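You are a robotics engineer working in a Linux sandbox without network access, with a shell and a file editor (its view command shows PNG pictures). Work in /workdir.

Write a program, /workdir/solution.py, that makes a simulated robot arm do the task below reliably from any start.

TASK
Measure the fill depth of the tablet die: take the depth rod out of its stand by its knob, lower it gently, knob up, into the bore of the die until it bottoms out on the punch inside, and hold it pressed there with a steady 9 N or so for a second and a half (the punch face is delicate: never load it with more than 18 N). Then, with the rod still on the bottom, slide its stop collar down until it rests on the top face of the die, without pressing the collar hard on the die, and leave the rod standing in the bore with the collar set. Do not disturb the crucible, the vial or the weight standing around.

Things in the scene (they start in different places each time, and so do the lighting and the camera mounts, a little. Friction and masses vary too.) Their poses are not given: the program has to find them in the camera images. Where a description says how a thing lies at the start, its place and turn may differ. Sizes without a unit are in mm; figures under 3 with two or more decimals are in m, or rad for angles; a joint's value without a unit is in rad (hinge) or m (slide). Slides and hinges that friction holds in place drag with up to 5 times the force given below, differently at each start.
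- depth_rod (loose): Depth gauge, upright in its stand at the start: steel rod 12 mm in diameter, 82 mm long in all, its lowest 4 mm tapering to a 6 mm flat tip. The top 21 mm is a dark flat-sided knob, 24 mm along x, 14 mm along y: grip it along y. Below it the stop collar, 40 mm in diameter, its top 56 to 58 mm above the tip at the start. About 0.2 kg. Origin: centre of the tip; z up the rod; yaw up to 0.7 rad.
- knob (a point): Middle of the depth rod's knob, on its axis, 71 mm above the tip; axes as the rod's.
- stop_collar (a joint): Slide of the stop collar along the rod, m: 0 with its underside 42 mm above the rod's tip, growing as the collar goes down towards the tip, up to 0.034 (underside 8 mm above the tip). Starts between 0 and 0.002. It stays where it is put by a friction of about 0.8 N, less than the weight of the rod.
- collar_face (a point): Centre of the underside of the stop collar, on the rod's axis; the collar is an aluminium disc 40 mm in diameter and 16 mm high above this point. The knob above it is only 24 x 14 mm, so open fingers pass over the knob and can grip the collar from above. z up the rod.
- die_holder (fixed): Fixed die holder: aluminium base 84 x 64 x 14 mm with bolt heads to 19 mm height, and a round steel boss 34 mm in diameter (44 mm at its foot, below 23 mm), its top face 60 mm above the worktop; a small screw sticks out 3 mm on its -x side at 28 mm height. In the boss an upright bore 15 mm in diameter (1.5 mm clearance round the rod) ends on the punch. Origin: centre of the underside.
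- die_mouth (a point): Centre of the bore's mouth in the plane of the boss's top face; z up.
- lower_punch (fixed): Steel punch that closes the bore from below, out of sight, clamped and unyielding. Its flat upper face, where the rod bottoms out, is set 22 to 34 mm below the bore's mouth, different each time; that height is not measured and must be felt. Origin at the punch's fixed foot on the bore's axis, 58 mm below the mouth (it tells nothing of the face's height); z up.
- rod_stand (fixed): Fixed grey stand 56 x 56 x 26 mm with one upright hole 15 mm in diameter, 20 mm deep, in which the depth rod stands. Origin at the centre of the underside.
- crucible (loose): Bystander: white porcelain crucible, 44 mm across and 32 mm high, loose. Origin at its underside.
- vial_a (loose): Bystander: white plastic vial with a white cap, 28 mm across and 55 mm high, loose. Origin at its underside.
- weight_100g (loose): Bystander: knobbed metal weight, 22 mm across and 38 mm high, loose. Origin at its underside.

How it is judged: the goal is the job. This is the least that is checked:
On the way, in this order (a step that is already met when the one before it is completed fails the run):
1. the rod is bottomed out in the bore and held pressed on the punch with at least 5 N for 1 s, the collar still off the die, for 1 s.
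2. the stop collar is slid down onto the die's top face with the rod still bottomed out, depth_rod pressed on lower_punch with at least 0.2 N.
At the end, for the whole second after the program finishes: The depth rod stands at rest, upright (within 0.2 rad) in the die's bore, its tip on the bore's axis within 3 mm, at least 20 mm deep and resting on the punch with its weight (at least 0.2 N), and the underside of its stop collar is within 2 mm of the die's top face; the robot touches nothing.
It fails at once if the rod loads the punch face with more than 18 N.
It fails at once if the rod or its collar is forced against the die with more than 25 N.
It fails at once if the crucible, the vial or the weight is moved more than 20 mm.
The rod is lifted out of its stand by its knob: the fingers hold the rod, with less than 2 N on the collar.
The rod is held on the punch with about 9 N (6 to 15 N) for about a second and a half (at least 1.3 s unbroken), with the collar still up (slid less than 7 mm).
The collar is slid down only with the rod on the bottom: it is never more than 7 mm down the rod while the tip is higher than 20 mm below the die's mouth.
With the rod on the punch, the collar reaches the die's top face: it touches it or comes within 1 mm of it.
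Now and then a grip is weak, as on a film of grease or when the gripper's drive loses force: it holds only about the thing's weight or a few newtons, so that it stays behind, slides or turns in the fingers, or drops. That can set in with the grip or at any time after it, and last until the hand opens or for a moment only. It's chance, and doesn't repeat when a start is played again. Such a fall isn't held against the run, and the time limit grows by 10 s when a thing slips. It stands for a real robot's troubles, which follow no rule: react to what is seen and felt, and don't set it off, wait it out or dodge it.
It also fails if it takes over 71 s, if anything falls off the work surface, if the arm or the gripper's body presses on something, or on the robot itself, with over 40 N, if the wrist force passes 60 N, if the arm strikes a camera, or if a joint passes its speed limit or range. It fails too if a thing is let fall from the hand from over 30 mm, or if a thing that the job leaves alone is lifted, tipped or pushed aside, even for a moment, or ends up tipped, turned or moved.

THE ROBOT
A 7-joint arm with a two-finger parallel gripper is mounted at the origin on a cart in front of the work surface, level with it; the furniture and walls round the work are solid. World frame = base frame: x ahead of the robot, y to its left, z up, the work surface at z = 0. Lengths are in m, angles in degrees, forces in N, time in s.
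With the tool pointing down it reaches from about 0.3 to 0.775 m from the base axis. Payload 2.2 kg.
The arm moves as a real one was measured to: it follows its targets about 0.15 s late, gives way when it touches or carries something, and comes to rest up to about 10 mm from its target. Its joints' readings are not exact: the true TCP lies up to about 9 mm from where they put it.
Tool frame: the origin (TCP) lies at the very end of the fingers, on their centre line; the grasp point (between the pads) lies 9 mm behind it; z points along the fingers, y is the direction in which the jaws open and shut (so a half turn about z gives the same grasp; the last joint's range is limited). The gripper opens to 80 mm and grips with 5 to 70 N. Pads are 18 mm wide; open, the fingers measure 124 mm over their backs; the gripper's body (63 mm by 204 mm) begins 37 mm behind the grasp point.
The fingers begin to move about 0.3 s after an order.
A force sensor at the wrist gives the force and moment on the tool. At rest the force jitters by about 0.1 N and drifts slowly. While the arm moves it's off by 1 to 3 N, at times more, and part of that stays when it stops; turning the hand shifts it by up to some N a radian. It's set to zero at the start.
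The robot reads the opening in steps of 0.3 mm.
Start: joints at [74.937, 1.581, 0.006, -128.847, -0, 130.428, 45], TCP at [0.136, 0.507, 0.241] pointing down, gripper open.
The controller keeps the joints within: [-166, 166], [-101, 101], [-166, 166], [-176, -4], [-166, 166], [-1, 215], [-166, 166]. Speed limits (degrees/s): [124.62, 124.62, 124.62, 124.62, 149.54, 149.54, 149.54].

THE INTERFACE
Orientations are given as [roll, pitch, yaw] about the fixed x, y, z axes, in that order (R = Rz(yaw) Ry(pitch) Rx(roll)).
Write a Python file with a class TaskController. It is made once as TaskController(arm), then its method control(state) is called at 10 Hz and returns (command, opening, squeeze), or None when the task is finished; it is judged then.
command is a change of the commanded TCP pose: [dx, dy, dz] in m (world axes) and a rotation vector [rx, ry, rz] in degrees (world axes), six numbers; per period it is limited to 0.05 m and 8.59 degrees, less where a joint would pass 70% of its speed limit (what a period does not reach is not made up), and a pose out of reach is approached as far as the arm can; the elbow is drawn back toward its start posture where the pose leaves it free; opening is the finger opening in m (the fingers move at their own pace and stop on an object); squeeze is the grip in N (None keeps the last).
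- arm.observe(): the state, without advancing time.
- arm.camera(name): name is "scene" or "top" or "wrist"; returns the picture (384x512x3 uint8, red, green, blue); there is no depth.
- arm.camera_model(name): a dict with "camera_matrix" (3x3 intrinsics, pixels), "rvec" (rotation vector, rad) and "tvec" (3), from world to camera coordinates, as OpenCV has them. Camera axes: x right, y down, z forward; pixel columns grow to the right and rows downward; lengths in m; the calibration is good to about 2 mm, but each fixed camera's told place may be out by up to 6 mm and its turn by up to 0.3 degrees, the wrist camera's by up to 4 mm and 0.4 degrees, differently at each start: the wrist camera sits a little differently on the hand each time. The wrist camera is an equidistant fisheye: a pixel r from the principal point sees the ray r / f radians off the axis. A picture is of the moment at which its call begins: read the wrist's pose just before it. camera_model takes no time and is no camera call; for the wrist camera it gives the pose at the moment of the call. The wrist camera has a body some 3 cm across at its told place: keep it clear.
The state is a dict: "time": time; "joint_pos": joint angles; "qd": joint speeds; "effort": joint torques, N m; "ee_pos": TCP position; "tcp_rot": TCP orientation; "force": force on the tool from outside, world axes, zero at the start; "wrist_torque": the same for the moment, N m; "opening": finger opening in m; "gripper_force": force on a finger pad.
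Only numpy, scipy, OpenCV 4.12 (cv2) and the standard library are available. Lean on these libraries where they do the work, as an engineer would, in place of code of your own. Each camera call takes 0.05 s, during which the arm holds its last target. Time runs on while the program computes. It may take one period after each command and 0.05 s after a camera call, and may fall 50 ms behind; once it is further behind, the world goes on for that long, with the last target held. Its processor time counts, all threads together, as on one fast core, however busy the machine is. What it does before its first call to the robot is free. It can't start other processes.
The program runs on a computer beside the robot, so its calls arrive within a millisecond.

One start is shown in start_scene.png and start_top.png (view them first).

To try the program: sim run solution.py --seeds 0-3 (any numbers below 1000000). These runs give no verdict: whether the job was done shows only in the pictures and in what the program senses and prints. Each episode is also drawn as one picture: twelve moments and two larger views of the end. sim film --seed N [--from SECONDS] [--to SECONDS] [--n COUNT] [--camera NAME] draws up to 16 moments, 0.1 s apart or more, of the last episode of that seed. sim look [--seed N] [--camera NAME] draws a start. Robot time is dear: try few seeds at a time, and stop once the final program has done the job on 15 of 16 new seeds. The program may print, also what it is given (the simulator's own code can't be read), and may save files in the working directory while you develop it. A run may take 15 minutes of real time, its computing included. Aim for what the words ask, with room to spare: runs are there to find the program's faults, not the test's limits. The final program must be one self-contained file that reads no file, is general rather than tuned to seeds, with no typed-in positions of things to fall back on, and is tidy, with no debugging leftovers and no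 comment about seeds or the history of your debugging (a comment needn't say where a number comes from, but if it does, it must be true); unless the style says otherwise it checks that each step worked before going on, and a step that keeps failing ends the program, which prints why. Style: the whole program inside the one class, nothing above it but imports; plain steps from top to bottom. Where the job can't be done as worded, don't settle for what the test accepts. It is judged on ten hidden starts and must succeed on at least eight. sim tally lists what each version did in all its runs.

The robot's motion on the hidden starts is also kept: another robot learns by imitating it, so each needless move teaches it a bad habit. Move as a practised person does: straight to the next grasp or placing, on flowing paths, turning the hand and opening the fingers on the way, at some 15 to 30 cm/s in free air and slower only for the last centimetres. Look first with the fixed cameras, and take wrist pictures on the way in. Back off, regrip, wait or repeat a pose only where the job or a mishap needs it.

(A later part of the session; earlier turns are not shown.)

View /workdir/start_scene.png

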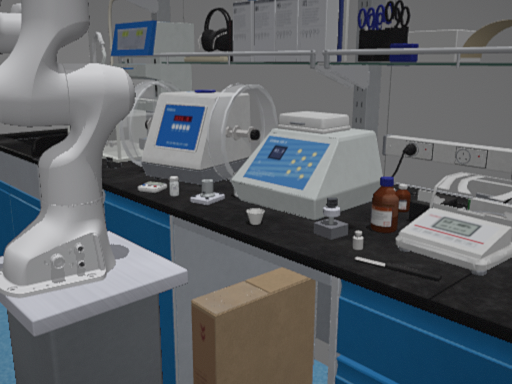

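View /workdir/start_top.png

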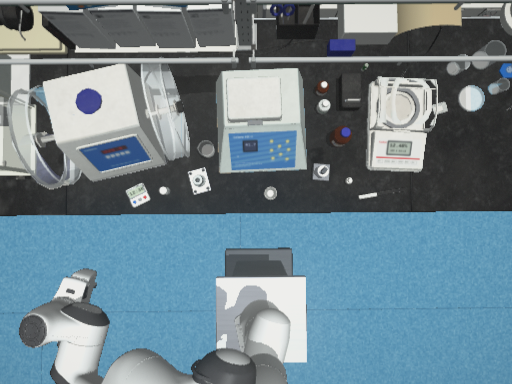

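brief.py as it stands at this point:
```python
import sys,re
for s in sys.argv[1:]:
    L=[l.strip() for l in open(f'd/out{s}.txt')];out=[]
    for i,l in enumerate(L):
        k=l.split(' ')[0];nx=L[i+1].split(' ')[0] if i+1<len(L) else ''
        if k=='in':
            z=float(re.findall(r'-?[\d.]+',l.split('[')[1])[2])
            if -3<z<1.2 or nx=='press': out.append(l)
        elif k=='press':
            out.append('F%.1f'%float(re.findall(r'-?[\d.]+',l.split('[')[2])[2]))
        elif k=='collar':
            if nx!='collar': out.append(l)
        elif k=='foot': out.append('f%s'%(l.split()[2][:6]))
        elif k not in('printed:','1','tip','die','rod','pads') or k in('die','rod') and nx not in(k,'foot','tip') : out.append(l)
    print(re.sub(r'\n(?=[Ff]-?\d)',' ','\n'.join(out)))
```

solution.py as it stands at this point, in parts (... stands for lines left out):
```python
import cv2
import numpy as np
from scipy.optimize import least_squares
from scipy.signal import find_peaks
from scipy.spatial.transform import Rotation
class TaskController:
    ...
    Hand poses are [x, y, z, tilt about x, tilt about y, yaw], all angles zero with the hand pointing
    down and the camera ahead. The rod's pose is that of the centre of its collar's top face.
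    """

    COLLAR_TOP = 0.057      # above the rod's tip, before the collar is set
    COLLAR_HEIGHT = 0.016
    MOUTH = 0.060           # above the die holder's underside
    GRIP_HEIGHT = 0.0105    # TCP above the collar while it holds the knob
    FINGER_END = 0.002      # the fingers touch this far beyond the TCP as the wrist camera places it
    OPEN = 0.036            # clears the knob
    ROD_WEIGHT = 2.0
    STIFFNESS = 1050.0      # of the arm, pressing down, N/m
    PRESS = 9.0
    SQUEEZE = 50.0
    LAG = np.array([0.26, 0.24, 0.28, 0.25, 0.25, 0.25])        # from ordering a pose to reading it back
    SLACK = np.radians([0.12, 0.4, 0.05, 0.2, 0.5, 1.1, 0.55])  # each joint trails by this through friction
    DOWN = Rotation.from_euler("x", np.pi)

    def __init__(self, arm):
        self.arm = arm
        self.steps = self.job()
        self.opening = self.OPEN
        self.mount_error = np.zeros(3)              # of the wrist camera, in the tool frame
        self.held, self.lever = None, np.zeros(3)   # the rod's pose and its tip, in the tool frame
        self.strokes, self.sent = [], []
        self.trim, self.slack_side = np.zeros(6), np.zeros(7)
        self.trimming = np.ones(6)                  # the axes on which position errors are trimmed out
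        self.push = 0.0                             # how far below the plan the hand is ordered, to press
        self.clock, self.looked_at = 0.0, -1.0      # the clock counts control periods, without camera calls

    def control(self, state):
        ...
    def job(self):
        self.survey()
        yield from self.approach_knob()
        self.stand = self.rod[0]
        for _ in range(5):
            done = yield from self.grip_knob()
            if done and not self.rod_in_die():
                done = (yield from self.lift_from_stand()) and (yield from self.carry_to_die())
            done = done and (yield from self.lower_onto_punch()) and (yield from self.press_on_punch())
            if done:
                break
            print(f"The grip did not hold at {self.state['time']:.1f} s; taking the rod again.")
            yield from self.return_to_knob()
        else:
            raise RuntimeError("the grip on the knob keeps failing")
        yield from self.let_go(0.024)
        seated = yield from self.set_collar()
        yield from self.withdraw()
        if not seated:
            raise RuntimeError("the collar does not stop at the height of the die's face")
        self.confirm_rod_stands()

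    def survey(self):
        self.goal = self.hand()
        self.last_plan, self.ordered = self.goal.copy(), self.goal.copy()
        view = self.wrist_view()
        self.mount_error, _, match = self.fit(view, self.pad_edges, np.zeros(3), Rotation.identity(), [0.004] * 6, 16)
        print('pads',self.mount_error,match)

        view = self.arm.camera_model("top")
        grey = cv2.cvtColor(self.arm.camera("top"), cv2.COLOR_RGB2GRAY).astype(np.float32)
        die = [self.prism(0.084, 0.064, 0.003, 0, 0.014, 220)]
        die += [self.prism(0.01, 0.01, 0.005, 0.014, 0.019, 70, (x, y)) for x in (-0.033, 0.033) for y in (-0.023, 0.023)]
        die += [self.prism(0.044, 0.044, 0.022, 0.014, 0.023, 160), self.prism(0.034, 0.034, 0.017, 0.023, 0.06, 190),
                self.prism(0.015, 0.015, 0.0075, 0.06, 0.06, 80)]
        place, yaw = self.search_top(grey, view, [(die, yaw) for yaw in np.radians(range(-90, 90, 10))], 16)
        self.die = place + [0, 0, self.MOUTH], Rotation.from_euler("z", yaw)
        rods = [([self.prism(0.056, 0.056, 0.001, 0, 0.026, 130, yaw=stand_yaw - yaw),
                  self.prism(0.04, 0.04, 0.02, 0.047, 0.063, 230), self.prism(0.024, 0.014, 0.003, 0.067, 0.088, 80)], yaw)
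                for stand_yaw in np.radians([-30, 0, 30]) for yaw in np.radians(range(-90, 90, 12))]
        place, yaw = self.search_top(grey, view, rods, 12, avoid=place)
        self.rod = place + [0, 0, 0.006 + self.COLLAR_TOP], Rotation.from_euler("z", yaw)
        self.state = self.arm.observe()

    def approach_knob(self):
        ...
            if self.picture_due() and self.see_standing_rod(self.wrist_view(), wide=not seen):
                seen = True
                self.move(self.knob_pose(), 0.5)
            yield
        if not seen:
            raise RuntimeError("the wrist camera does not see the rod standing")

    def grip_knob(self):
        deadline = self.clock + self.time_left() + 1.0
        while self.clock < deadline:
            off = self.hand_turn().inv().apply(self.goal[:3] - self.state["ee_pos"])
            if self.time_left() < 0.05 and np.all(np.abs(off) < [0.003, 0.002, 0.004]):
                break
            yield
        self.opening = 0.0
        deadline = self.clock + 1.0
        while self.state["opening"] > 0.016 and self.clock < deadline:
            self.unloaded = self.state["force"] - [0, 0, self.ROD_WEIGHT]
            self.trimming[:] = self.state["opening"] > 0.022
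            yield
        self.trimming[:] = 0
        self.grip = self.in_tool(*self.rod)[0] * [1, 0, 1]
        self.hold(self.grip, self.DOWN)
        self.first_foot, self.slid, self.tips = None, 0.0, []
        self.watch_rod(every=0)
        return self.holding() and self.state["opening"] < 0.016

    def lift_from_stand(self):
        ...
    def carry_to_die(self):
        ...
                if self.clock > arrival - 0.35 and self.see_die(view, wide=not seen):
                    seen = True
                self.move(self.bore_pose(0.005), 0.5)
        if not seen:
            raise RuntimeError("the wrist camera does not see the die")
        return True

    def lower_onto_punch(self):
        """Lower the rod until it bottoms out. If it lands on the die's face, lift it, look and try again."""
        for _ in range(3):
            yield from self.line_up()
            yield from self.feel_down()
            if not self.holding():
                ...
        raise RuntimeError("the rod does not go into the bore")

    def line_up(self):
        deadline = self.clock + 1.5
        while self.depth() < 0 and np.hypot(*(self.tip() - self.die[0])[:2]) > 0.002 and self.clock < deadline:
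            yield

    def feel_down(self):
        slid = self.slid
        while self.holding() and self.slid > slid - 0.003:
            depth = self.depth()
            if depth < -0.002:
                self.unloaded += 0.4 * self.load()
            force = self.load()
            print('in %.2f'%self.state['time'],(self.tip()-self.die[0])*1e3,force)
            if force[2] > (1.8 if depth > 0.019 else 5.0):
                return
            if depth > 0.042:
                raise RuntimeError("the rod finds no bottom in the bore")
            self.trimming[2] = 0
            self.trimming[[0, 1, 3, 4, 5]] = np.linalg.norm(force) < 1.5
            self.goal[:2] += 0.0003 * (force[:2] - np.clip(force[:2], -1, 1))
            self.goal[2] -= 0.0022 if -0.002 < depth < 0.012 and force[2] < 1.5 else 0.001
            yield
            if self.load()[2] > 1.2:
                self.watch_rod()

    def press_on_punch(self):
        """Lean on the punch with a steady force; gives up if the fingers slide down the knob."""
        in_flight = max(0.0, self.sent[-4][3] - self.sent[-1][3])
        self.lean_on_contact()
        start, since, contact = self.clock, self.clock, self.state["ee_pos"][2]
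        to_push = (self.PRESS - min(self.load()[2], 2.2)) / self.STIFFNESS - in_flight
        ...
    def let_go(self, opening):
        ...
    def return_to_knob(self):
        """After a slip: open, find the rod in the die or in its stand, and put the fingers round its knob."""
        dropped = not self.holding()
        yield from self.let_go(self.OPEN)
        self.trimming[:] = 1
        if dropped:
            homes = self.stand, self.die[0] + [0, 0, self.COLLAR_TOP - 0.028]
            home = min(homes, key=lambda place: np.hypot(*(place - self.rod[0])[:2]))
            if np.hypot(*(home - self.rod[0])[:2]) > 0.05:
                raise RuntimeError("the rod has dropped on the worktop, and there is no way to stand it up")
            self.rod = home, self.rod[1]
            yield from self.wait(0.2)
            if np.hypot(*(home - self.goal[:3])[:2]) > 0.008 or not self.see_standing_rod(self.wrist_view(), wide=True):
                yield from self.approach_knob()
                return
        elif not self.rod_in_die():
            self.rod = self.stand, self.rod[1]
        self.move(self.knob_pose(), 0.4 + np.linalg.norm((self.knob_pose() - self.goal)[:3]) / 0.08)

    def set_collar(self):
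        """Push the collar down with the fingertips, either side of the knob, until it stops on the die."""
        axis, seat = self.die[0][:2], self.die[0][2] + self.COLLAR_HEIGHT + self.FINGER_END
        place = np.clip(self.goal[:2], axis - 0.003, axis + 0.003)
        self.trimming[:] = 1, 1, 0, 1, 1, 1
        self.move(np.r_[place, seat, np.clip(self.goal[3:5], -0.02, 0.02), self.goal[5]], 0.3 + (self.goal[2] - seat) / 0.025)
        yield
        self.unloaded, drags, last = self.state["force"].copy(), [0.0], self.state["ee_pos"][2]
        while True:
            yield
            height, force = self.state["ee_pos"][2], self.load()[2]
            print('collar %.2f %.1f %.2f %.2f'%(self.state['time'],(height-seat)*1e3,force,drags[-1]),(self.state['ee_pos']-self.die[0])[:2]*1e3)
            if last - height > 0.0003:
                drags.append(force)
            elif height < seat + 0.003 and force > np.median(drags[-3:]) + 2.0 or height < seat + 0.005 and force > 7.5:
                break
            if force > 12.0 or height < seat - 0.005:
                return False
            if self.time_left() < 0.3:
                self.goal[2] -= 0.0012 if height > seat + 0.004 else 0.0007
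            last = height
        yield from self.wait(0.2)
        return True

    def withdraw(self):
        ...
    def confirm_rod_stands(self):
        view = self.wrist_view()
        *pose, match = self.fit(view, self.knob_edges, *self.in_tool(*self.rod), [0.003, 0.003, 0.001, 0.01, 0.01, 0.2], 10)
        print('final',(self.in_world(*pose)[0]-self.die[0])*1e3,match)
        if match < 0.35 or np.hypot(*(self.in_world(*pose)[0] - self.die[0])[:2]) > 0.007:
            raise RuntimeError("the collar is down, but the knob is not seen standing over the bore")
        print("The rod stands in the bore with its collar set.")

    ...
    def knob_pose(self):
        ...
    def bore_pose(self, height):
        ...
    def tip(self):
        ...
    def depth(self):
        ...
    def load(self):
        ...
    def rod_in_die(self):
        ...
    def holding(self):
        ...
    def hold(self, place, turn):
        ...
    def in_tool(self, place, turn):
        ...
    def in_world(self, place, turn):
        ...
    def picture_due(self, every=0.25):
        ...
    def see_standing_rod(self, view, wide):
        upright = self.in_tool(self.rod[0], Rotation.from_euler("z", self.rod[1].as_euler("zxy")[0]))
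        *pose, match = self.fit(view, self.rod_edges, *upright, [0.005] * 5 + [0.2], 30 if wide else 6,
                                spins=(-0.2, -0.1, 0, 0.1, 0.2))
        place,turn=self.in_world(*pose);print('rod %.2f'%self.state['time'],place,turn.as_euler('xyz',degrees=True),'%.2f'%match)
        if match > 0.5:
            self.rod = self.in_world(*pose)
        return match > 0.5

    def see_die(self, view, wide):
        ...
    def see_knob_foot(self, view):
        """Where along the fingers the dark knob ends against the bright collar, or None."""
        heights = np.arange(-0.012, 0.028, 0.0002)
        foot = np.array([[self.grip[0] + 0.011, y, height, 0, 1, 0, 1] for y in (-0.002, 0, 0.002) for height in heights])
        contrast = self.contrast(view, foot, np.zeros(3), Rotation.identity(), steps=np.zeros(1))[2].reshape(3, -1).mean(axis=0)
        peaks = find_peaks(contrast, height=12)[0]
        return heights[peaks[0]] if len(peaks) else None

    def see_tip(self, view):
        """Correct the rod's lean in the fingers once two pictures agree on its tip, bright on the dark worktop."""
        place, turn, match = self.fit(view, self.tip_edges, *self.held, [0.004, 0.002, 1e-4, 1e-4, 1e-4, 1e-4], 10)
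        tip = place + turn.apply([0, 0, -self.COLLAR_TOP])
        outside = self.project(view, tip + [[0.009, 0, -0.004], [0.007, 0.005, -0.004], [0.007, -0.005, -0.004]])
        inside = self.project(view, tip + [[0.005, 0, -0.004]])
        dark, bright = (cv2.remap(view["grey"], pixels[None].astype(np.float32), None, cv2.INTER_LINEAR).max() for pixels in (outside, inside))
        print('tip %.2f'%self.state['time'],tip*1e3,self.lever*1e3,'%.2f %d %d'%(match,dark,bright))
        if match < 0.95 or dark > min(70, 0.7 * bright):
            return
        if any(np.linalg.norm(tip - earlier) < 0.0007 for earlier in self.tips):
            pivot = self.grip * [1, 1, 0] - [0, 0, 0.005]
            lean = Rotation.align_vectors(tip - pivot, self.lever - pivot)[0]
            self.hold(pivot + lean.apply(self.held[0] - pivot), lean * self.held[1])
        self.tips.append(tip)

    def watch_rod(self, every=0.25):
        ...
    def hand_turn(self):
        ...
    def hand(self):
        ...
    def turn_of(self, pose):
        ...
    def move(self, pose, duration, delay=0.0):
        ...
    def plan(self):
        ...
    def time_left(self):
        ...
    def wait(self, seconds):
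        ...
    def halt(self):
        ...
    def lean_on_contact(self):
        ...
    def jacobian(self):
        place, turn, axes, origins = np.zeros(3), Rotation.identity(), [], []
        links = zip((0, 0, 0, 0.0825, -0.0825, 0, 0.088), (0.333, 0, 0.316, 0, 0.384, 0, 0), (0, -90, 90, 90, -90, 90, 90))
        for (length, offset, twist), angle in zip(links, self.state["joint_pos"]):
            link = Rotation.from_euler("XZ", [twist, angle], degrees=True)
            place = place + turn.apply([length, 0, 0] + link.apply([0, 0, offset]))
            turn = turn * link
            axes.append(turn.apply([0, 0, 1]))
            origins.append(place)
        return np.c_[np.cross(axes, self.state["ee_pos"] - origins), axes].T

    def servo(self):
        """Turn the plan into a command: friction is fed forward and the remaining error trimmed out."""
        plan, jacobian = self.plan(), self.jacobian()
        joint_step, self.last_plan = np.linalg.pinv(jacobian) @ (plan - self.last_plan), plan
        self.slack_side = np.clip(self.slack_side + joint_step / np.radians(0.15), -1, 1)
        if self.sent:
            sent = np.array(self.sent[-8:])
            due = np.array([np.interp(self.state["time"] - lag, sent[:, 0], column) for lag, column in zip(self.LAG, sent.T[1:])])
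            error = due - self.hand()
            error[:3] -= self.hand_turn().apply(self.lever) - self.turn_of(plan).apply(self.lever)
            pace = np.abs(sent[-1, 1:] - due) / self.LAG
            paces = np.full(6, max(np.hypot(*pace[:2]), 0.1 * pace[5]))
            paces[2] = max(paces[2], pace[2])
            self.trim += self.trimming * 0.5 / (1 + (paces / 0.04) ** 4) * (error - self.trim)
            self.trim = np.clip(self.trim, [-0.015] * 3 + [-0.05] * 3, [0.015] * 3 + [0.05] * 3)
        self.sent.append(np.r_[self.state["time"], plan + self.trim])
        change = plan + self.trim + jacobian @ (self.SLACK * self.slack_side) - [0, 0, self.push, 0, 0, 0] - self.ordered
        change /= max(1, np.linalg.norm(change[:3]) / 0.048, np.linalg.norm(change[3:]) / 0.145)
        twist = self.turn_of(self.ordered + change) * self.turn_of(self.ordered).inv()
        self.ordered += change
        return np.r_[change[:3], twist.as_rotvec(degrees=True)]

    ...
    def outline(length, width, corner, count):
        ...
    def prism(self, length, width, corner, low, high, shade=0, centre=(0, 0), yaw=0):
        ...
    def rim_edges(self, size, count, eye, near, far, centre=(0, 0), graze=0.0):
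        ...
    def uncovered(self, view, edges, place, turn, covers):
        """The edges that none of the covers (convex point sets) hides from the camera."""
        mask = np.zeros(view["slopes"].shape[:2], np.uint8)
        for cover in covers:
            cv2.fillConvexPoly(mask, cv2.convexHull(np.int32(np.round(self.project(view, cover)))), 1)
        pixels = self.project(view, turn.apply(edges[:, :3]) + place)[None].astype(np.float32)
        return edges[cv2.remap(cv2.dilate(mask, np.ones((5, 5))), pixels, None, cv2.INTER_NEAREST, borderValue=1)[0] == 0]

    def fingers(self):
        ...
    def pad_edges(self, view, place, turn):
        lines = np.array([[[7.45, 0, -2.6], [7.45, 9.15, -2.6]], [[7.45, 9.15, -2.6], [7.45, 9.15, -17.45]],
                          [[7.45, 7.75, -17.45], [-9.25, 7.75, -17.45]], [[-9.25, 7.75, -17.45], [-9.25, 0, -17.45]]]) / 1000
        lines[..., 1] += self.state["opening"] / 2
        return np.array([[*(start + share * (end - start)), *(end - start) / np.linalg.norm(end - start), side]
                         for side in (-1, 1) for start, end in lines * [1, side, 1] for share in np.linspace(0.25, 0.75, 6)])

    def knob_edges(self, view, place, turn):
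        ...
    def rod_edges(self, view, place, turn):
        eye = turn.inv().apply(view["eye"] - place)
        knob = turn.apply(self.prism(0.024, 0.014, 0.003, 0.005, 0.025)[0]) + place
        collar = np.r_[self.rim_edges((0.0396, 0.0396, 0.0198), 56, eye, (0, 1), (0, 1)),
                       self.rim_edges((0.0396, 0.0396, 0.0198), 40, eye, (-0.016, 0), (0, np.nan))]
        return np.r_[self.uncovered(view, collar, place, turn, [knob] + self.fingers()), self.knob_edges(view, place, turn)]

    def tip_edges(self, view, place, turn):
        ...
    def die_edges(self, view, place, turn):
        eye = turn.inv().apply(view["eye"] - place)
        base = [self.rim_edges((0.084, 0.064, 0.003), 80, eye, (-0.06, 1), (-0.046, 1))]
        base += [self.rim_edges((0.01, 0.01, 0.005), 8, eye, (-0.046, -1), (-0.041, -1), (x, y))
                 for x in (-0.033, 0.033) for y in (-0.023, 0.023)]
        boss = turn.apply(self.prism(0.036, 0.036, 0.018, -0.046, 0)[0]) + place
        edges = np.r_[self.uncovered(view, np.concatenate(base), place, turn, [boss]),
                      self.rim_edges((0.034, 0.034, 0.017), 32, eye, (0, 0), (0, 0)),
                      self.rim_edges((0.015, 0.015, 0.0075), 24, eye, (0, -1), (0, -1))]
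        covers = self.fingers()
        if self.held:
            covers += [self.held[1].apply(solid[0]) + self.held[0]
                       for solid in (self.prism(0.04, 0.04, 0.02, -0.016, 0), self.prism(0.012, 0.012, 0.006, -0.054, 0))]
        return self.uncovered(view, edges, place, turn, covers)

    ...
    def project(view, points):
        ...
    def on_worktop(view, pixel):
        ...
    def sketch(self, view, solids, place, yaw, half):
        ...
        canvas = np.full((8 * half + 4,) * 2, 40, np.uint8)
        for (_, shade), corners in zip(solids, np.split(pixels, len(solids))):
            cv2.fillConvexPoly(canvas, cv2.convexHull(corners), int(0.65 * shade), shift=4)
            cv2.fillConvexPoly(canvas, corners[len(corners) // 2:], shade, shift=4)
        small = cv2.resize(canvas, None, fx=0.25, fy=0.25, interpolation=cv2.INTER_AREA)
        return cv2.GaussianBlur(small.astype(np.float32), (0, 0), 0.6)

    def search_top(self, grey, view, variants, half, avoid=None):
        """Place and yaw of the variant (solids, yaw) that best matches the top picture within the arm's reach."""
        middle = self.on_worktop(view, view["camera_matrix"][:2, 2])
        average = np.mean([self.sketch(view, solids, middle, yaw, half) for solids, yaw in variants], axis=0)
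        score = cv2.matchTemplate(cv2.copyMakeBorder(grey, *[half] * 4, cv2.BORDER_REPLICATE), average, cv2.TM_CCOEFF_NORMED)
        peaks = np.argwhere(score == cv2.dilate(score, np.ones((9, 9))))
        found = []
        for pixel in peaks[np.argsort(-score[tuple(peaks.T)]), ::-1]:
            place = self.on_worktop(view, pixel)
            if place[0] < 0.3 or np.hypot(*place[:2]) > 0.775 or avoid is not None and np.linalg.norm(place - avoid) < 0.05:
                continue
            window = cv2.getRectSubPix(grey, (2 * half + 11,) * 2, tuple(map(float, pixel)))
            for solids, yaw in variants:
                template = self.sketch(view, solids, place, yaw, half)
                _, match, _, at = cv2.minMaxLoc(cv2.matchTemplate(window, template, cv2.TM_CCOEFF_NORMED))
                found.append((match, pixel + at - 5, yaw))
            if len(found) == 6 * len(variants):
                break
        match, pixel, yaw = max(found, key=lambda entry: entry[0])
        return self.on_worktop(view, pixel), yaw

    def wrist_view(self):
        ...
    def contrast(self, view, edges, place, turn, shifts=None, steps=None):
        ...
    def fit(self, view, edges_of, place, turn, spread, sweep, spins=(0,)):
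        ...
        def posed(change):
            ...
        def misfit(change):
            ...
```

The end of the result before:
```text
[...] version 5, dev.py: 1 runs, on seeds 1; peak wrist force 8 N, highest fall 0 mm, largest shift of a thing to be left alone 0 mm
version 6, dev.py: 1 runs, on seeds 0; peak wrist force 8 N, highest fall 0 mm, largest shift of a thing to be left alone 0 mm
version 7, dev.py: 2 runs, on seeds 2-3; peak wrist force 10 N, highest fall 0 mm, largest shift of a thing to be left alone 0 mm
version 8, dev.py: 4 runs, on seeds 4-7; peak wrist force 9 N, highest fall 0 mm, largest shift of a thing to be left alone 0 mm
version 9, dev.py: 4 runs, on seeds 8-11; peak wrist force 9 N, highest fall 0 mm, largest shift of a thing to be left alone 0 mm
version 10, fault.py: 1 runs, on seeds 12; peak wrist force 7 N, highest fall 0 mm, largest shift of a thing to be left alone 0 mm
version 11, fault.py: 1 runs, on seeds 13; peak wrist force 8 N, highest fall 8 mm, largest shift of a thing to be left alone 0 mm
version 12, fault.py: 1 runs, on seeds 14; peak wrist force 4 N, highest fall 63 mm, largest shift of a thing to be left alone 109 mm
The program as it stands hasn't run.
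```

```bash
cd /workdir && grep -h pads d/out*.txt; cat inject.txt; cat show.py | head -60; cat fin.py; cat d/out12.txt | head -60; sim run --help 2>&1 | head -20
```

```text
    pads [-0.0021  0.0008 -0.0022] 1.0
    pads [-0.0016 -0.0033 -0.0016] 1.0
    pads [-0.0026 -0.003   0.0008] 1.0
    pads [-0.0034  0.0004  0.0004] 1.0
    pads [ 0.0015 -0.0008 -0.0033] 1.0
    pads [-0.0001  0.0013 -0.0025] 1.0
    pads [-0.0017  0.0004 -0.0017] 1.0
    pads [-0.003  -0.0001 -0.0005] 1.0
    pads [ 0.0003 -0.0004 -0.0025] 1.0
    pads [ 0.0004 -0.0005  0.0023] 1.0
    pads [0.0025 0.0004 0.0011] 1.0
    pads [ 0.0001  0.0006 -0.0037] 0.9791666666666666
    pads [-0.0001 -0.0018 -0.0017] 1.0
    pads [-0.0009 -0.0021 -0.0017] 1.0
    pads [-0.0001  0.001  -0.0019] 1.0

Logged = TaskController
class TaskController(Logged):
    fired = None; over = False
    def control(s, st):
        r = super().control(st)
        if r is None: return r
        c, op, sq = r; where = s.rec['log'][-1][-1]
        if s.fired is None and where and (TRIGGER): s.fired = s.clock; print('inject', st['time'])
        if s.fired is not None and op > 0.01: s.over = True
        if s.fired is not None and not s.over and (HOLD): op = LOOSE
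        return c, op, sq
import pickle,sys,numpy as np,cv2
np.set_printoptions(precision=1,suppress=True,linewidth=220,floatmode='fixed')
r=pickle.load(open(f'd/r{sys.argv[2]}.pkl','rb'))
a,b=(float(x) for x in sys.argv[3:5]) if len(sys.argv)>3 else (0,99)
S=np.array([1e3]*3+[57.3]*3)
if sys.argv[1]=='log':
    t=np.array([l[0]['time'] for l in r['log']]);P=np.array([l[2] for l in r['log']])
    for st,h,p,tr,o,lev,n in r['log']:
        if a<=st['time']<=b:
            due=np.array([np.interp(st['time']-.245,t,c) for c in P.T])
            print('%.2f'%st['time'],h[:3]*1e3,'err',(h-due)*S,'trim',tr*S,'F',st['force'],'%.1f %.0f'%(st['opening']*1e3,st['gripper_force']),n)
else:
    out=[]
    ks=[k for k,i in enumerate(r['im']) if a<=i[1]['time']<=b and i[0]=='wrist']
    ks=[ks[int(i)] for i in np.unique(np.linspace(0,len(ks)-1,12).round())]
    for k in ks:
        im=cv2.resize(r['im'][k][3],None,fx=2.5,fy=2.5,interpolation=cv2.INTER_CUBIC)
        for f in r['fit']:
            if f[0]==k:
                for p in f[5]: cv2.circle(im,tuple(np.int32(np.round(p*2.5+.75))),1,(255,0,0),-1)
        im=im[300:900,350:850].copy();cv2.putText(im,'%.2f '%r['im'][k][1]['time']+' '.join('%.2f'%f[4] for f in r['fit'] if f[0]==k),(5,25),0,.8,(255,255,0),2);out.append(im)
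    while len(out)%4: out.append(0*out[0])
    cv2.imwrite('pics/a.png',np.vstack([np.hstack(out[i:i+4]) for i in range(0,len(out),4)])[...,::-1])
import pickle,sys,numpy as np,cv2
out=[]
for s in sys.argv[1:]:
    r=pickle.load(open(f'd/r{s}.pkl','rb'));im=cv2.resize(r['im'][-1][3][130:290,170:310],None,fx=3.5,fy=3.5,interpolation=cv2.INTER_CUBIC);cv2.putText(im,s,(5,25),0,.8,(255,255,0),2);out.append(im)
while len(out)%4: out.append(0*out[0])
cv2.imwrite('pics/a.png',np.vstack([np.hstack(out[i:i+4]) for i in range(0,len(out),4)])[...,::-1])
seed 12: ran (21.35 s, 0.1 s of it while the program computed)
  peaks (forces smoothed over 0.04 s; joint_speed as a share of its limit): {'wrist_N': 7.19, 'joint_speed': 0.24}
  printed:
    pads [ 0.0015 -0.0008 -0.0033] 1.0
    rod 2.50 [0.4979 0.201  0.0656] [ 0.1649  0.0507 -3.0826] 0.76
    rod 2.85 [0.4979 0.2012 0.0655] [ 0.2482  0.0879 -2.7688] 0.79
    rod 3.20 [0.4977 0.2014 0.0653] [ 0.2067  0.1371 -3.3356] 0.80
    inject 4.35
    foot 4.45 0.0032000000000000396
    foot 5.00 0.011800000000000064
    The grip did not hold at 5.0 s; taking the rod again.
    foot 6.85 -0.0003999999999999698
    foot 7.40 -0.0003999999999999698
    foot 7.85 -0.0003999999999999698
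    tip 7.85 [-0.7041 -0.9478 68.6992] [-0.1499  0.     68.6996] 1.00 119 124
    foot 8.30 -0.0003999999999999698
    tip 8.30 [-0.3208 -0.9537 68.6995] [-0.1499  0.     68.6996] 0.83 119 118
    foot 8.75 -0.0003999999999999698
    tip 8.75 [-0.2014 -1.1615 68.6992] [-0.1499  0.     68.6996] 1.00 43 115
    foot 9.20 -0.0003999999999999698
    tip 9.20 [-0.1467 -1.1827 68.6993] [-0.1499  0.     68.6996] 1.00 44 116
    foot 9.55 -0.0003999999999999698
    tip 9.55 [-0.1485 -1.3408 68.69  ] [-0.1467 -1.1825 68.6901] 1.00 41 115
    die 9.55 [ 0.4367 -0.1621  0.0604] [ -0.2179  -0.4205 -13.6283] 0.88 [0.0098 0.0611 0.0284]
    foot 9.90 -0.0003999999999999698
    tip 9.90 [-7.5293 -4.3784 68.6842] [-0.1485 -1.3407 68.6874] 0.83 132 157
    die 9.90 [ 0.4376 -0.1618  0.0616] [ -0.3238  -0.2898 -13.4883] 0.86 [-0.0047  0.0152  0.0262]
    foot 10.25 -0.0003999999999999698
    tip 10.25 [ 1.8036 -1.1027 68.6879] [-0.1485 -1.3407 68.6874] 0.50 176 175
    die 10.25 [ 0.4376 -0.1618  0.062 ] [ -0.4537  -0.1079 -13.6089] 0.90 [-0.0024 -0.0021  0.0258]
    foot 10.60 -0.0003999999999999698
    tip 10.60 [-7.5503 -3.5302 68.6845] [-0.1485 -1.3407 68.6874] 0.83 180 156
    die 10.60 [ 0.4381 -0.1616  0.0627] [ -0.4473  -0.157  -13.4856] 0.90 [-0.0003 -0.0003  0.0104]
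    in 10.60 [-0.2688 -0.2622 10.3749] [-0.0469  0.0811 -0.0972]
    in 10.75 [-0.9463 -0.1794  4.972 ] [-0.0159 -0.3761 -0.168 ]
    in 10.85 [-0.7079 -0.2784  3.3599] [ 0.0207 -0.1197  0.0285]
    in 10.95 [-0.1593 -0.1477  2.1722] [-0.0432  0.1578  0.1378]
    in 11.05 [0.3879 0.0327 1.2161] [ 0.1467  0.0624 -0.1437]
    in 11.15 [0.7563 0.1161 0.4645] [-0.0507  0.1374 -0.2553]
    in 11.25 [ 0.8745  0.1248 -0.5894] [-0.0983 -0.0598  0.0251]
    in 11.35 [ 0.7103  0.0879 -2.4925] [-0.1522  0.209   0.0262]
    in 11.45 [ 0.4338  0.0155 -5.0244] [0.0092 0.0199 0.136 ]
    in 11.55 [ 0.2397 -0.068  -7.6936] [0.1669 0.2556 0.2972]
    in 11.65 [  0.1739  -0.1108 -10.1968] [ 0.1952  0.2641 -0.0394]
    in 11.75 [  0.1128  -0.0684 -12.5414] [-0.2742  0.4978  0.1359]
    in 11.85 [  0.0268   0.0079 -14.7576] [-0.051   0.1756 -0.1921]
    in 11.95 [ -0.0124   0.0287 -16.5838] [-0.0404  0.3493 -0.1064]
    in 12.05 [  0.1606  -0.0193 -17.6983] [ 0.1658  0.0553 -0.1405]
    in 12.15 [  0.3074  -0.0132 -18.4696] [0.2225 0.058  0.1705]
    in 12.25 [  0.3056   0.032  -19.2488] [-0.0193 -0.033  -0.1246]
    in 12.35 [  0.1883   0.1279 -20.1742] [ 0.1743  0.1649 -0.2125]
    in 12.45 [  0.0979   0.2057 -21.1702] [ 0.0425  0.1875 -0.1722]
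    in 12.55 [  0.0721   0.2505 -22.1761] [-0.024   0.3361 -0.0276]
    in 12.65 [  0.0828   0.2804 -23.1731] [ 0.0175  0.3094 -0.0992]
    in 12.75 [  0.0806   0.2931 -24.1692] [-0.1282  0.4219  0.0476]
    in 12.85 [  0.0952   0.3007 -25.1343] [-0.186   0.2684  0.1454]
    in 12.95 [  0.094    0.3188 -26.1075] [-0.0141  0.3131 -0.1604]
    in 13.05 [  0.0994   0.3373 -27.0671] [0.2    0.3801 0.0081]
    in 13.15 [  0.0929   0.3534 -28.0328] [ 0.0059  0.3896 -0.0996]
    in 13.25 [  0.086    0.369  -28.9953] [0.1323 0.1423 0.1083]
usage: sim run [-h] [--seeds SEEDS] [--film] program

positional arguments:
  program

options:
  -h, --help     show this help message and exit
  --seeds SEEDS
  --film
```

```bash
cd /workdir && cp solution.py d/with_prints.py && python3 - <<'EOF'
import re
s=open('solution.py').read()
lines=[l for l in s.split('\n') if not re.search(r"print\('(pads|in |press |collar |final|rod |die |tip |foot )",l)]
s='\n'.join(lines)
def rep(a,b):
    global s
    assert s.count(a)==1,(s.count(a),a)
    s=s.replace(a,b)

rep('''    ROD_WEIGHT = 2.0
    STIFFNESS = 1050.0      # of the arm, pressing down, N/m
    PRESS = 9.0
    SQUEEZE = 50.0
''','''    ROD_WEIGHT = 2.0        # N
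    STIFFNESS = 1050.0      # of the arm, pressing down, N/m
    PRESS = 9.0             # on the punch, N
    SQUEEZE = 50.0          # on the knob, N
''')
rep('''        self.mount_error = np.zeros(3)              # of the wrist camera, in the tool frame
        self.held, self.lever = None, np.zeros(3)   # the rod's pose and its tip, in the tool frame
        self.strokes, self.sent = [], []
''','''        self.mount_error = np.zeros(3)              # of the wrist camera, in the tool frame
        self.rod = self.die = self.stand = None     # the rod's pose, the die mouth's, and the rod's place in its stand
        self.held, self.lever = None, np.zeros(3)   # the held rod's pose and its tip, in the tool frame
        self.grip, self.tips = None, []             # the rod's place in the tool when gripped; sightings of its tip
        self.first_foot, self.slid = None, 0.0      # the knob's foot when gripped; how far it has slid out since
        self.unloaded = np.zeros(3)                 # the wrist force with nothing pressed
        self.strokes, self.sent = [], []
''')
rep('''    def survey(self):
        self.goal = self.hand()''','''    def survey(self):
        """Check the wrist camera against the finger pads, and find the die and the rod with the top camera."""
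        self.goal = self.hand()''')
rep('''[0.004] * 6, 16)

''','''[0.004] * 6, 16)
        if match < 0.5:
            raise RuntimeError("the wrist camera does not see the finger pads")

''')
rep('''        die += [self.prism(0.01, 0.01, 0.005, 0.014, 0.019, 70, (x, y)) for x in (-0.033, 0.033) for y in (-0.023, 0.023)]
''','''        die += [self.prism(0.01, 0.01, 0.005, 0.014, 0.019, 70, bolt) for bolt in self.BOLTS]
''')
rep('''        base += [self.rim_edges((0.01, 0.01, 0.005), 8, eye, (-0.046, -1), (-0.041, -1), (x, y))
                 for x in (-0.033, 0.033) for y in (-0.023, 0.023)]
''','''        base += [self.rim_edges((0.01, 0.01, 0.005), 8, eye, (-0.046, -1), (-0.041, -1), bolt) for bolt in self.BOLTS]
''')
rep('''    GRIP_HEIGHT =''','''    BOLTS = [(x, y) for x in (-0.033, 0.033) for y in (-0.023, 0.023)]  # on the die holder's base
    GRIP_HEIGHT =''')
rep('''        place, yaw = self.search_top(grey, view, [(die, yaw) for yaw in np.radians(range(-90, 90, 10))], 16)
''','''        place, yaw = self.search_top("die", grey, view, [(die, yaw) for yaw in np.radians(range(-90, 90, 10))], 16)
''')
rep('''self.prism(0.04, 0.04, 0.02, 0.047, 0.063, 230), self.prism(0.024, 0.014, 0.003, 0.067, 0.088, 80)], yaw)''',
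'''self.prism(0.04, 0.04, 0.02, 0.047, 0.063, 230),
                  self.prism(0.024, 0.014, 0.003, 0.067, 0.088, 80)], yaw)''')
rep('self.search_top(grey, view, rods, 12, avoid=place)','self.search_top("rod", grey, view, rods, 12, avoid=place)')
rep('def search_top(self, grey,','def search_top(self, name, grey,')
rep('''        match, pixel, yaw = max(found, key=lambda entry: entry[0])
''','''        match, pixel, yaw = max(found, key=lambda entry: entry[0], default=(0, None, None))
        if match < 0.65:
            raise RuntimeError(f"the top camera does not see the {name}")
''')
rep('''            if place[0] < 0.3 or np.hypot(*place[:2]) > 0.775 or avoid is not None and np.linalg.norm(place - avoid) < 0.05:
''','''            taken = avoid is not None and np.linalg.norm(place - avoid) < 0.05
            if taken or place[0] < 0.3 or np.hypot(*place[:2]) > 0.775:
''')
rep('''        score = cv2.matchTemplate(cv2.copyMakeBorder(grey, *[half] * 4, cv2.BORDER_REPLICATE), average, cv2.TM_CCOEFF_NORMED)
''','''        padded = cv2.copyMakeBorder(grey, *[half] * 4, cv2.BORDER_REPLICATE)
        score = cv2.matchTemplate(padded, average, cv2.TM_CCOEFF_NORMED)
''')
rep('''    def grip_knob(self):
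''','''    def grip_knob(self):
        """Close the fingers once the hand has arrived; true if the knob is between them."""
''')
rep('''    def feel_down(self):
''','''    def feel_down(self):
        """Go down slowly, yielding sideways to the bore, until the rod meets something or slides in the fingers."""
''')
rep('''            self.rod = home, self.rod[1]
            yield from self.wait(0.2)
            if np.hypot(*(home - self.goal[:3])[:2]) > 0.008 or not self.see_standing_rod(self.wrist_view(), wide=True):
                yield from self.approach_knob()
                return
        elif not self.rod_in_die():
            self.rod = self.stand, self.rod[1]
''','''            self.rod = home, self.rod[1]
        if dropped or not self.rod_in_die():
            yield from self.wait(0.3)
            near = np.hypot(*(self.rod[0] - self.goal[:3])[:2]) < 0.008
            if not (near and self.see_standing_rod(self.wrist_view(), wide=True)):
                yield from self.approach_knob()
                return
''')
rep('''        if match > 0.5:
            self.rod = self.in_world(*pose)
        return match > 0.5
''','''        seen = match > (0.4 if self.rod_in_die() else 0.5)     # the collar stands out less against the die
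        if seen:
            self.rod = self.in_world(*pose)
        return seen
''')
rep('''        self.move(np.r_[place, seat, np.clip(self.goal[3:5], -0.02, 0.02), self.goal[5]], 0.3 + (self.goal[2] - seat) / 0.025)
''','''        tilt = np.clip(self.goal[3:5], -0.02, 0.02)
        self.move(np.r_[place, seat, tilt, self.goal[5]], 0.3 + (self.goal[2] - seat) / 0.025)
''')
rep('''            elif height < seat + 0.003 and force > np.median(drags[-3:]) + 2.0 or height < seat + 0.005 and force > 7.5:
                break
''','''            elif height < seat + 0.003 and force > np.median(drags[-3:]) + 2.0:
                break
            elif height < seat + 0.005 and force > 7.5:
                break
''')
rep('''        *pose, match = self.fit(view, self.knob_edges, *self.in_tool(*self.rod), [0.003, 0.003, 0.001, 0.01, 0.01, 0.2], 10)
''','''        spread = [0.003, 0.003, 0.001, 0.01, 0.01, 0.2]
        *pose, match = self.fit(view, self.knob_edges, *self.in_tool(*self.rod), spread, 10)
''')
rep('''        contrast = self.contrast(view, foot, np.zeros(3), Rotation.identity(), steps=np.zeros(1))[2].reshape(3, -1).mean(axis=0)
        peaks = find_peaks(contrast, height=12)[0]
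''','''        contrast = self.contrast(view, foot, np.zeros(3), Rotation.identity(), steps=np.zeros(1))[2]
        peaks = find_peaks(contrast.reshape(3, -1).mean(axis=0), height=12)[0]
''')
rep('''        dark, bright = (cv2.remap(view["grey"], pixels[None].astype(np.float32), None, cv2.INTER_LINEAR).max() for pixels in (outside, inside))
''','''        dark, bright = (cv2.remap(view["grey"], np.float32([pixels]), None, cv2.INTER_LINEAR).max()
                        for pixels in (outside, inside))
''')
rep('''            due = np.array([np.interp(self.state["time"] - lag, sent[:, 0], column) for lag, column in zip(self.LAG, sent.T[1:])])
''','''            due = np.array([np.interp(self.state["time"] - lag, sent[:, 0], column)
                            for lag, column in zip(self.LAG, sent.T[1:])])
''')
rep('''        change = plan + self.trim + jacobian @ (self.SLACK * self.slack_side) - [0, 0, self.push, 0, 0, 0] - self.ordered
''','''        order = plan + self.trim + jacobian @ (self.SLACK * self.slack_side) - [0, 0, self.push, 0, 0, 0]
        change = order - self.ordered
''')
rep('''        links = zip((0, 0, 0, 0.0825, -0.0825, 0, 0.088), (0.333, 0, 0.316, 0, 0.384, 0, 0), (0, -90, 90, 90, -90, 90, 90))
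''','''        links = zip((0, 0, 0, 0.0825, -0.0825, 0, 0.088), (0.333, 0, 0.316, 0, 0.384, 0, 0),
                    (0, -90, 90, 90, -90, 90, 90))
''')
rep('''        return edges[cv2.remap(cv2.dilate(mask, np.ones((5, 5))), pixels, None, cv2.INTER_NEAREST, borderValue=1)[0] == 0]
''','''        hidden = cv2.remap(cv2.dilate(mask, np.ones((5, 5))), pixels, None, cv2.INTER_NEAREST, borderValue=1)[0]
        return edges[hidden == 0]
''')
rep('''        lines = np.array([[[7.45, 0, -2.6], [7.45, 9.15, -2.6]], [[7.45, 9.15, -2.6], [7.45, 9.15, -17.45]],
                          [[7.45, 7.75, -17.45], [-9.25, 7.75, -17.45]], [[-9.25, 7.75, -17.45], [-9.25, 0, -17.45]]]) / 1000
''','''        """Four straight edges on each fingertip, from their ends in mm."""
        lines = np.array([[[7.45, 0, -2.6], [7.45, 9.15, -2.6]],
                          [[7.45, 9.15, -2.6], [7.45, 9.15, -17.45]],
                          [[7.45, 7.75, -17.45], [-9.25, 7.75, -17.45]],
                          [[-9.25, 7.75, -17.45], [-9.25, 0, -17.45]]]) / 1000
''')
rep('''                         for side in (-1, 1) for start, end in lines * [1, side, 1] for share in np.linspace(0.25, 0.75, 6)])
''','''                         for side in (-1, 1) for start, end in lines * [1, side, 1]
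                         for share in np.linspace(0.25, 0.75, 6)])
''')
rep('''        return np.r_[self.uncovered(view, collar, place, turn, [knob] + self.fingers()), self.knob_edges(view, place, turn)]
''','''        collar = self.uncovered(view, collar, place, turn, [knob] + self.fingers())
        return np.r_[collar, self.knob_edges(view, place, turn)]
''')
rep('''            covers += [self.held[1].apply(solid[0]) + self.held[0]
                       for solid in (self.prism(0.04, 0.04, 0.02, -0.016, 0), self.prism(0.012, 0.012, 0.006, -0.054, 0))]
''','''            rod = self.prism(0.04, 0.04, 0.02, -0.016, 0), self.prism(0.012, 0.012, 0.006, -0.054, 0)
            covers += [self.held[1].apply(points) + self.held[0] for points, _ in rod]
''')
rep('''        foot = np.array([[self.grip[0] + 0.011, y, height, 0, 1, 0, 1] for y in (-0.002, 0, 0.002) for height in heights])
''','''        foot = np.array([[self.grip[0] + 0.011, y, z, 0, 1, 0, 1] for y in (-0.002, 0, 0.002) for z in heights])
''')
open('solution.py','w').write(s)
EOF
awk 'length>120{print FILENAME": "FNR": "length}' solution.py; grep -n print solution.py; python3 -m pyflakes solution.py 2>&1 | head
cat > brief.py <<'EOF'
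import sys,pickle,numpy as np
np.set_printoptions(precision=1,suppress=True,linewidth=220,floatmode='fixed')
for s in sys.argv[1:]:
    print(open(f'd/out{s}.txt').read().strip())
    r=pickle.load(open(f'd/r{s}.pkl','rb'));L=r['log']
    print('  fits',' '.join('%s%.2f'%(f[1][0],f[4]) for f in r['fit']))
    ph=[];
    for l in L:
        n=l[6].split('/');n=n[1] if n[0]=='lower_onto_punch' and len(n)>1 else n[0]
        if not ph or ph[-1][0]!=n: ph.append((n,[]))
        ph[-1][1].append(l)
    for n,ls in ph:
        F=np.array([l[0]['force'] for l in ls]);
        print('  %-16s %.1f maxFxy %.1f Fz %.1f..%.1f'%(n,ls[0][0]['time'],np.hypot(F[:,0],F[:,1]).max(),F[:,2].min(),F[:,2].max()),ls[-1][1]*np.array([1e3]*3+[57.3]*3), F[:,2] if n in('press_on_punch',) else F[-8:,2] if n=='set_collar' else '')
EOF
```

```text
53:            print("Stopped:", reason)
72:            print(f"The grip did not hold at {self.state['time']:.1f} s; taking the rod again.")
204:            print(f"The rod met the die {1000 * self.depth():.0f} mm down; lining up again.")
258:        print(f"Bottomed out about {1000 * self.depth():.0f} mm below the mouth and held at {self.load()[2]:.1f} N.")
330:        print("The rod stands in the bore with its collar set.")
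```

```bash
cd /workdir && python3 - <<'EOF'
s=open('solution.py').read()
a=s[s.index('        if dropped:\n            homes'):s.index('            yield from self.wait(0.3)\n            near')]
b='''        if dropped or not self.rod_in_die():
            homes = self.stand, self.die[0] + [0, 0, self.COLLAR_TOP - 0.028]
            home = min(homes, key=lambda place: np.hypot(*(place - self.rod[0])[:2]))
            if np.hypot(*(home - self.rod[0])[:2]) > 0.05:
                raise RuntimeError("the rod has dropped on the worktop, and this program cannot stand it up")
            self.rod = home, self.rod[1]
'''
s=s.replace(a,b).replace("near = np.hypot(*(self.rod[0] - self.goal[:3])[:2]) < 0.008","near = np.hypot(*(home - self.goal[:3])[:2]) < 0.008")
open('solution.py','w').write(s)
EOF
sed -n 272,296p solution.py
cat > inject2.txt <<'EOF'

Logged = TaskController
class TaskController(Logged):
    fired = None; over = False; off=False
    def lower_onto_punch(s):
        if not s.off:
            s.off=True; print('inject die offset', s.state['time'])
            s.die=(s.die[0]+[0.004,0.006,0],s.die[1]); s.move(s.bore_pose(0.005),0.5); yield from s.wait(0.6)
        return (yield from super().lower_onto_punch())
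    def control(s, st):
        r = super().control(st)
        if r is None: return r
        c, op, sq = r; where = s.rec['log'][-1][-1]
        if s.fired is None and where.startswith('grip_knob') and s.opening==0: s.fired = s.clock; print('inject', st['time'])
        if s.fired is not None and op > 0.01: s.over = True
        if s.fired is not None and not s.over: op = 0.0146
        return c, op, sq
EOF
cat solution.py wrap.txt inject2.txt > fault.py; sim run fault.py --seeds 15-15 > d/out15.txt; mv d/last.pkl d/r15.pkl; python3 brief.py 15
```

```text
    def return_to_knob(self):
        """After a slip: open, find the rod in the die or in its stand, and put the fingers round its knob."""
        dropped = not self.holding()
        yield from self.let_go(self.OPEN)
        self.trimming[:] = 1
        if dropped or not self.rod_in_die():
            homes = self.stand, self.die[0] + [0, 0, self.COLLAR_TOP - 0.028]
            home = min(homes, key=lambda place: np.hypot(*(place - self.rod[0])[:2]))
            if np.hypot(*(home - self.rod[0])[:2]) > 0.05:
                raise RuntimeError("the rod has dropped on the worktop, and this program cannot stand it up")
            self.rod = home, self.rod[1]
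            yield from self.wait(0.3)
            near = np.hypot(*(home - self.goal[:3])[:2]) < 0.008
            if not (near and self.see_standing_rod(self.wrist_view(), wide=True)):
                yield from self.approach_knob()
                return
        self.move(self.knob_pose(), 0.4 + np.linalg.norm((self.knob_pose() - self.goal)[:3]) / 0.08)

    def set_collar(self):
        """Push the collar down with the fingertips, either side of the knob, until it stops on the die."""
        axis, seat = self.die[0][:2], self.die[0][2] + self.COLLAR_HEIGHT + self.FINGER_END
        place = np.clip(self.goal[:2], axis - 0.003, axis + 0.003)
        self.trimming[:] = 1, 1, 0, 1, 1, 1
        tilt = np.clip(self.goal[3:5], -0.02, 0.02)
        self.move(np.r_[place, seat, tilt, self.goal[5]], 0.3 + (self.goal[2] - seat) / 0.025)
seed 15: ran (28.21 s, 0.21 s of it while the program computed)
  peaks (forces smoothed over 0.04 s; joint_speed as a share of its limit): {'wrist_N': 8.49, 'joint_speed': 0.33}
  printed:
    inject 5.1583
    The grip did not hold at 6.3 s; taking the rod again.
    inject die offset 12.9583
    The rod met the die -1 mm down; lining up again.
    Bottomed out about 29 mm below the mouth and held at 9.0 N.
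    The rod stands in the bore with its collar set.
seed 15 drawn, picture: /workdir/pics/film_30_15.png
1 run
  fits p1.00 r0.69 r0.73 r0.65 r0.55 t1.00 t1.00 t1.00 t1.00 t0.83 t0.92 t1.00 d0.78 t0.67 d0.87 t0.58 d0.92 d0.87 k0.74
  approach_knob    0.0 maxFxy 1.8 Fz -1.0..1.2 [ 421.7 -223.7  104.2    0.0    0.2  -13.0] 
  grip_knob        4.7 maxFxy 0.8 Fz -0.4..0.3 [ 424.6 -223.3   74.1    0.4   -0.3  -16.5] 
  lift_from_stand  5.8 maxFxy 0.6 Fz -0.3..0.3 [ 427.2 -221.4   78.7   -0.1    0.1  -16.2] 
  return_to_knob   6.3 maxFxy 0.8 Fz 0.1..0.6 [ 422.4 -221.7   92.1    0.6    0.2  -16.3] 
  grip_knob        7.1 maxFxy 0.7 Fz -0.1..0.8 [ 430.1 -225.8   75.2   -0.1   -0.0  -16.2] 
  lift_from_stand  8.5 maxFxy 0.9 Fz -2.3..2.2 [ 430.4 -224.2   77.2   -0.2    0.4  -16.2] 
  carry_to_die     9.1 maxFxy 2.9 Fz -2.6..-0.4 [457.2 292.2 139.3  -0.4  -3.9  -0.0] 
  wait             13.0 maxFxy 0.5 Fz -2.3..-1.6 [454.4 293.2 133.3  -0.4  -4.7   0.3] 
  lower_onto_punch 13.6 maxFxy 0.9 Fz -2.4..5.2 [452.1 291.1 101.5   0.0  -4.5   0.1] 
  press_on_punch   19.9 maxFxy 1.7 Fz 0.1..7.0 [453.8 291.2 100.7   0.2  -4.9  -0.2] [0.1 0.9 2.0 3.2 3.7 3.6 3.8 3.8 3.9 4.4 4.7 4.9 5.8 5.6 5.8 6.1 6.2 6.4 6.5 6.5 6.6 6.7 6.9 6.9 7.0 7.0]
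  let_go           22.6 maxFxy 1.7 Fz 0.5..7.0 [453.9 291.6 100.9   0.2  -4.9  -0.2] 
  set_collar       23.0 maxFxy 4.0 Fz -0.1..7.1 [453.9 290.7  80.4   0.0  -1.2  -0.0] [3.6 4.2 4.7 5.0 5.5 6.0 6.7 7.1]
  withdraw         25.7 maxFxy 4.5 Fz -0.5..7.7 [449.9 290.6 151.6   0.2  -1.0  -0.1] 
                   26.9 maxFxy 0.6 Fz 0.4..0.4 [449.7 290.4 152.5   0.2  -1.0  -0.1]
```

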